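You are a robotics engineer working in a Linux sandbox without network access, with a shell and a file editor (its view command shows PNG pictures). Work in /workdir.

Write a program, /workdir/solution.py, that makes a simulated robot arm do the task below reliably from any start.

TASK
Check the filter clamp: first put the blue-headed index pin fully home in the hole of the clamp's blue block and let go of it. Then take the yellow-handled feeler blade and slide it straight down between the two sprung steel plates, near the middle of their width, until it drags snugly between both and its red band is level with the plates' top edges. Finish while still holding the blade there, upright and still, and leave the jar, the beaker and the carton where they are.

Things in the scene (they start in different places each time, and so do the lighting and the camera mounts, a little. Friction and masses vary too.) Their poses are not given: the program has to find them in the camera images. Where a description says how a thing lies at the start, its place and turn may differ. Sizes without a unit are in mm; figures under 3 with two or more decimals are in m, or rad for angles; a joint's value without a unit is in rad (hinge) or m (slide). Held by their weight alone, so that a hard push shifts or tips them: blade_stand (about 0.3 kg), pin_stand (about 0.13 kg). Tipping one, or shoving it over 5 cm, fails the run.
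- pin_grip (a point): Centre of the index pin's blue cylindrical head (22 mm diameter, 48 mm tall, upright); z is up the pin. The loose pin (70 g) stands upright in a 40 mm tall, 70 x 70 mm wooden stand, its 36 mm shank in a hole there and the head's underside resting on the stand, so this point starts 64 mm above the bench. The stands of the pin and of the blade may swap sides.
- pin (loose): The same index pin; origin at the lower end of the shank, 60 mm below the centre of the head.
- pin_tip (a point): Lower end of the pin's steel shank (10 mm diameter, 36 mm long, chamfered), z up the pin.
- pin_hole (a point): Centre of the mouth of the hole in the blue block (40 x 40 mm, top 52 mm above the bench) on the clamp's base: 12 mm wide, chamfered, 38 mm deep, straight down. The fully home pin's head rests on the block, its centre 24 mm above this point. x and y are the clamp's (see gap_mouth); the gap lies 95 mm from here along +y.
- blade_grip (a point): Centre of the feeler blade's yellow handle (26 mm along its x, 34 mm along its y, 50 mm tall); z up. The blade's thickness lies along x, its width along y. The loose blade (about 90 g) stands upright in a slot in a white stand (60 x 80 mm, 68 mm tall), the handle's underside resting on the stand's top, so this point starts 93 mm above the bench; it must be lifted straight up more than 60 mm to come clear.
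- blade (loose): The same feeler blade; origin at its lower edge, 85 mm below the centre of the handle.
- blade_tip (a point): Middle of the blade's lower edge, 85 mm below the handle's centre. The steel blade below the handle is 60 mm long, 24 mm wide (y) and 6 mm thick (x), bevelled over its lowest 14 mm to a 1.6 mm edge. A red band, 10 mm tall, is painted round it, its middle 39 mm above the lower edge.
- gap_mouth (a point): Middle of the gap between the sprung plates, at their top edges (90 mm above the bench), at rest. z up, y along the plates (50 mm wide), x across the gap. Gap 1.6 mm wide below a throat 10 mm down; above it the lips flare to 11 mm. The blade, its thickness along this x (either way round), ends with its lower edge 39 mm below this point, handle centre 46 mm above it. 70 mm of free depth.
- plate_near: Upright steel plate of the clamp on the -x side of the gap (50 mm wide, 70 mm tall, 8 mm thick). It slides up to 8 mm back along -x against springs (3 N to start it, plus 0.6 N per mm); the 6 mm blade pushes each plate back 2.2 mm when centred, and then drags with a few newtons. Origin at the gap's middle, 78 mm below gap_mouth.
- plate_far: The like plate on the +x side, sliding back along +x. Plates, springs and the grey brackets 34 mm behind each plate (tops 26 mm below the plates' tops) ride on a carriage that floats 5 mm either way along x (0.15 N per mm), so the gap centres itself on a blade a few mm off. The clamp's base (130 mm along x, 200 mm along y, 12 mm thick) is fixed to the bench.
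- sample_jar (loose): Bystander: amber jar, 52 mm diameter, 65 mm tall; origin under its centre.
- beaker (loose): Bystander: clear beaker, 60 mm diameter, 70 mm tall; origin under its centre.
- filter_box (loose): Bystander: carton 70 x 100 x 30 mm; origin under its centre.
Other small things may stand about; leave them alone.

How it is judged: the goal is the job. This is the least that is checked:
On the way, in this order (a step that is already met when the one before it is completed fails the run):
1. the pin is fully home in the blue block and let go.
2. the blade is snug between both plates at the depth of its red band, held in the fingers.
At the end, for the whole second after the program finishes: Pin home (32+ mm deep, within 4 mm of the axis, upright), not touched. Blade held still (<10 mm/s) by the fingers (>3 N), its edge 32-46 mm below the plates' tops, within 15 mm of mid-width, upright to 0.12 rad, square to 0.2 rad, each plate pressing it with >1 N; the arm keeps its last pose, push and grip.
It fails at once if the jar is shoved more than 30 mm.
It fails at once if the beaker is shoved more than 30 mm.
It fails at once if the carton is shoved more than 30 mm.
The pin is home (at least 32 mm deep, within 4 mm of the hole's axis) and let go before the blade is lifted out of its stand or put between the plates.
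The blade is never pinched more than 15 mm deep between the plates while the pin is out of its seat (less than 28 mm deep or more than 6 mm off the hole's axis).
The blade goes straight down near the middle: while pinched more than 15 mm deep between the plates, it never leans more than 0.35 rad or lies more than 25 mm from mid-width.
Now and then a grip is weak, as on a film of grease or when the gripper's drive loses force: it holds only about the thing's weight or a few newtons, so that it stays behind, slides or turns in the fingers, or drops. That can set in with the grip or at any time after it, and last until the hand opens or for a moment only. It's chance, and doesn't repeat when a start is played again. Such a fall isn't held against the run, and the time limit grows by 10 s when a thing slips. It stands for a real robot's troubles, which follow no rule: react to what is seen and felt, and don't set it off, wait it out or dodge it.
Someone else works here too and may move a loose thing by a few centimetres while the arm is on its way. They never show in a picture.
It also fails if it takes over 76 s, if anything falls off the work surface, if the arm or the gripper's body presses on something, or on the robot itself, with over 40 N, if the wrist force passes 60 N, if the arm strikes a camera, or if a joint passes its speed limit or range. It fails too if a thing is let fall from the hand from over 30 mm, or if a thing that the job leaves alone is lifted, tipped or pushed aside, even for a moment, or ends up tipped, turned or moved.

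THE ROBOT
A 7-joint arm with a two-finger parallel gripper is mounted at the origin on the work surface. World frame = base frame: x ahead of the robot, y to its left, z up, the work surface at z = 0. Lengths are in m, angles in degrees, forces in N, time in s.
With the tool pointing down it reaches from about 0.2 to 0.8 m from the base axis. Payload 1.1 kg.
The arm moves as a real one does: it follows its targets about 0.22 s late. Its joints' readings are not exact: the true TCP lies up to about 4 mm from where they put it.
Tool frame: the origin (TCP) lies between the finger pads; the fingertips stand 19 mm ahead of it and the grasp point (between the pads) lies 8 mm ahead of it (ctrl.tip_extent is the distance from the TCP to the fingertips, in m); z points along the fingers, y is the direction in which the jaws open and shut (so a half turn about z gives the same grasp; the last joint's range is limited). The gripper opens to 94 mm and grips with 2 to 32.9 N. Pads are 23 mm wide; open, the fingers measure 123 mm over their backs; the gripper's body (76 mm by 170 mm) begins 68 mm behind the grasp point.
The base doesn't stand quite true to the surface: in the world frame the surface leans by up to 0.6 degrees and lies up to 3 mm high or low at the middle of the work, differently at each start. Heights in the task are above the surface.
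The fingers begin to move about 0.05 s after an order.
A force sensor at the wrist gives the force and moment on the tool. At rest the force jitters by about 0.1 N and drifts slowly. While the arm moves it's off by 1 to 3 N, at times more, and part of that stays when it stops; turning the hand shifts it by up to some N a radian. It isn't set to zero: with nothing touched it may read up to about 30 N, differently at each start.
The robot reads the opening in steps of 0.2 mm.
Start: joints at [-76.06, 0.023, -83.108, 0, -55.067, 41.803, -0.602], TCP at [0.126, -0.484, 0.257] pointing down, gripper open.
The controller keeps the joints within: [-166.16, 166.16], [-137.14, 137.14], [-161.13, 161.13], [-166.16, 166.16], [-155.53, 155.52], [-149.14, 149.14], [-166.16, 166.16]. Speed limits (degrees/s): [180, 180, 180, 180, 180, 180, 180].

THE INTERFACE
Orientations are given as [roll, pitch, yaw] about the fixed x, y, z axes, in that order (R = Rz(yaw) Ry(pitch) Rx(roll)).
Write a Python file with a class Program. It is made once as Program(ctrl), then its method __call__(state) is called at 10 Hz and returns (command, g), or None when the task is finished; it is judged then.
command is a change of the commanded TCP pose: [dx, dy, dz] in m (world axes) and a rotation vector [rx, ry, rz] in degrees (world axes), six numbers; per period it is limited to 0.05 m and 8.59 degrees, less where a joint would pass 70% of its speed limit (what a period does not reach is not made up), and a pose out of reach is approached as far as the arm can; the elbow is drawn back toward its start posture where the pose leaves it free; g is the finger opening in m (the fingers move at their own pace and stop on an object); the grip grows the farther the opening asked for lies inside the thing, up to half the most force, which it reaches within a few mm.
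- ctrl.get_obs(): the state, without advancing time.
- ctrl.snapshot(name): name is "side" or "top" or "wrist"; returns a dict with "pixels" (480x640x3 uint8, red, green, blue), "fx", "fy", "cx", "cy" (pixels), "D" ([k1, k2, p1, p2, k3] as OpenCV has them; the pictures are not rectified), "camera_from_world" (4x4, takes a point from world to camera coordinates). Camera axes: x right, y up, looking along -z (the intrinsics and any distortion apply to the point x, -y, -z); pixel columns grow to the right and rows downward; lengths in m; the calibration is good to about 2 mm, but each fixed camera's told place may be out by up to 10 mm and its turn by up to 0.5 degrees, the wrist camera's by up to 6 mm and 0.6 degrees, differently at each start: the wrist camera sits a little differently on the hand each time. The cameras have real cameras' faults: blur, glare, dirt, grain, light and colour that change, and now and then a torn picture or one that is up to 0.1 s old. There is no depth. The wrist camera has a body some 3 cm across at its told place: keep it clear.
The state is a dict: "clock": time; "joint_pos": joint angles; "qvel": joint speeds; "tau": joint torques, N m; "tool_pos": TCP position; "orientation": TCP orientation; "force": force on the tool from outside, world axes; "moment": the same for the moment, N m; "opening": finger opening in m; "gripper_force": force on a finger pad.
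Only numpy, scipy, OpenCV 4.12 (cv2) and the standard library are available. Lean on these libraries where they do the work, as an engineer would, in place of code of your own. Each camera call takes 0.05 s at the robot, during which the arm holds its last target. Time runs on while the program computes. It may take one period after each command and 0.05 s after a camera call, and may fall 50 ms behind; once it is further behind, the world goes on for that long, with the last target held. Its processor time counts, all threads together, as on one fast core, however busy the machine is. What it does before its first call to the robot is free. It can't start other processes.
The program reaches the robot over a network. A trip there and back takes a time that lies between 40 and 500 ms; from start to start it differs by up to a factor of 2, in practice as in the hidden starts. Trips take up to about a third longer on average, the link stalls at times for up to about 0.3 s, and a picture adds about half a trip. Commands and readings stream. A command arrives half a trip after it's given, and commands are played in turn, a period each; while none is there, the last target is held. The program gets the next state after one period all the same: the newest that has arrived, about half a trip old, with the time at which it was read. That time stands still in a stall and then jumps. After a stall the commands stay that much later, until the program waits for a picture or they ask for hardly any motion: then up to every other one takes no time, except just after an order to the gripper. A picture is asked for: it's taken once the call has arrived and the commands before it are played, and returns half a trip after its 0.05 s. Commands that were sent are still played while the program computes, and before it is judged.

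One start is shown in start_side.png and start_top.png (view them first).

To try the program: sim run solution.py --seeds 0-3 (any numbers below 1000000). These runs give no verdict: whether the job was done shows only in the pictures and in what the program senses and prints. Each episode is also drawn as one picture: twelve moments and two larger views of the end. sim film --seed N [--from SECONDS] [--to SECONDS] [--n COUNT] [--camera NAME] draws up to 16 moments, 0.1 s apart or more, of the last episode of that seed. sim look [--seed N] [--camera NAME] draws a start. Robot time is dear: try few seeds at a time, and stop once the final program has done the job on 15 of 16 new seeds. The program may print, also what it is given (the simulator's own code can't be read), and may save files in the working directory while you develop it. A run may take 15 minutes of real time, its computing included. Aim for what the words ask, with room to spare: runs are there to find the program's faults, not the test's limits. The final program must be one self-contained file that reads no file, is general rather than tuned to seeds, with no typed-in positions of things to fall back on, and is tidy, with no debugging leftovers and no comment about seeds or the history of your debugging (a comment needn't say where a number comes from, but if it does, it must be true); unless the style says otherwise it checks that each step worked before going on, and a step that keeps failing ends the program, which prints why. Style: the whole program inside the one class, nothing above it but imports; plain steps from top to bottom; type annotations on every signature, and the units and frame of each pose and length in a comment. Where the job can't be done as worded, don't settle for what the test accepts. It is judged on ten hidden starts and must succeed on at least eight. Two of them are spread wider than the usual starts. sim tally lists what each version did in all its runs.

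```bash
cd /workdir; ls -la; sim --help; nproc; python3 -V
```

View /workdir/start_side.png

View /workdir/start_top.png

```text
total 568
drwxr-xr-x  3 agent agent   4096 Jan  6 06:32 .
drwxr-xr-x 23 root  root    4096 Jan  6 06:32 ..
drwxr-xr-x  2 agent agent   4096 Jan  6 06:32 pics
-rw-r--r--  1 agent agent 311235 Jan  1  1970 start_side.png
-rw-r--r--  1 agent agent 255530 Jan  1  1970 start_top.png
usage: sim [-h] {run,look,film,tally} ...

positional arguments:
  {run,look,film,tally}

options:
  -h, --help            show this help message and exit
4
Python 3.13.15
```

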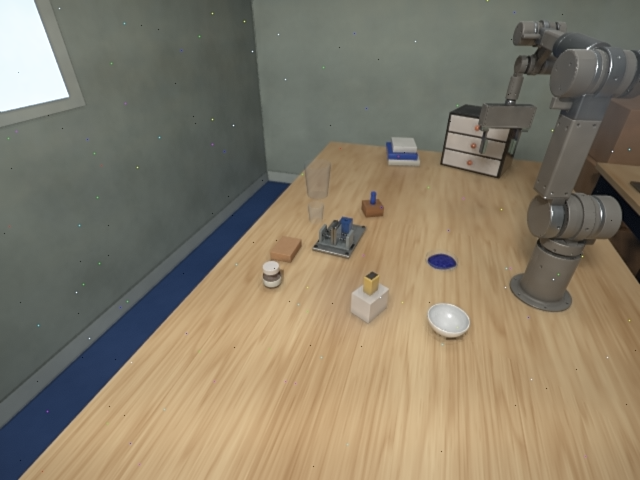

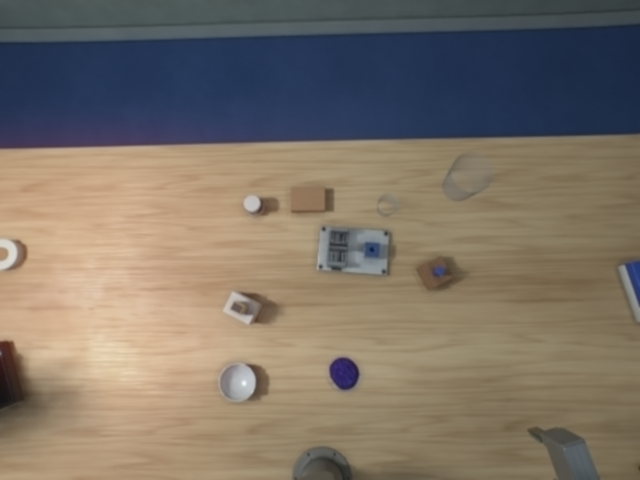

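```bash
cd /workdir; for c in run look film tally; do sim $c --help; done; ls pics; python3 -c "import cv2,scipy,numpy;print(cv2.__version__,scipy.__version__,numpy.__version__)"; python3 -c "import matplotlib"; python3 -c "import PIL"
```

```text
usage: sim run [-h] [--seeds SEEDS] [--film] program

positional arguments:
  program

options:
  -h, --help     show this help message and exit
  --seeds SEEDS
  --film
usage: sim look [-h] [--seed SEED] [--camera CAMERA]

options:
  -h, --help       show this help message and exit
  --seed SEED
  --camera CAMERA
usage: sim film [-h] [--seed SEED] [--from START] [--to STOP] [--n N]
                [--camera CAMERA]

options:
  -h, --help       show this help message and exit
  --seed SEED
  --from START
  --to STOP
  --n N
  --camera CAMERA
usage: sim tally [-h] [program]

positional arguments:
  program

options:
  -h, --help  show this help message and exit
4.12.0 1.16.1 2.3.5
Traceback (most recent call last):
  File "<string>", line 1, in <module>
    import matplotlib
ModuleNotFoundError: No module named 'matplotlib'
```

```bash
cd /workdir; for s in 1 2 3 4 5 6; do sim look --seed $s --camera top; done; sim look --seed 1 --camera wrist; sim look --seed 1 --camera side; ls pics
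```

```text
picture: /workdir/pics/look_1.png
picture: /workdir/pics/look_2.png
picture: /workdir/pics/look_3.png
picture: /workdir/pics/look_4.png
picture: /workdir/pics/look_5.png
picture: /workdir/pics/look_6.png
picture: /workdir/pics/look_7.png
picture: /workdir/pics/look_8.png
look_1.png
look_2.png
look_3.png
look_4.png
look_5.png
look_6.png
look_7.png
look_8.png
```

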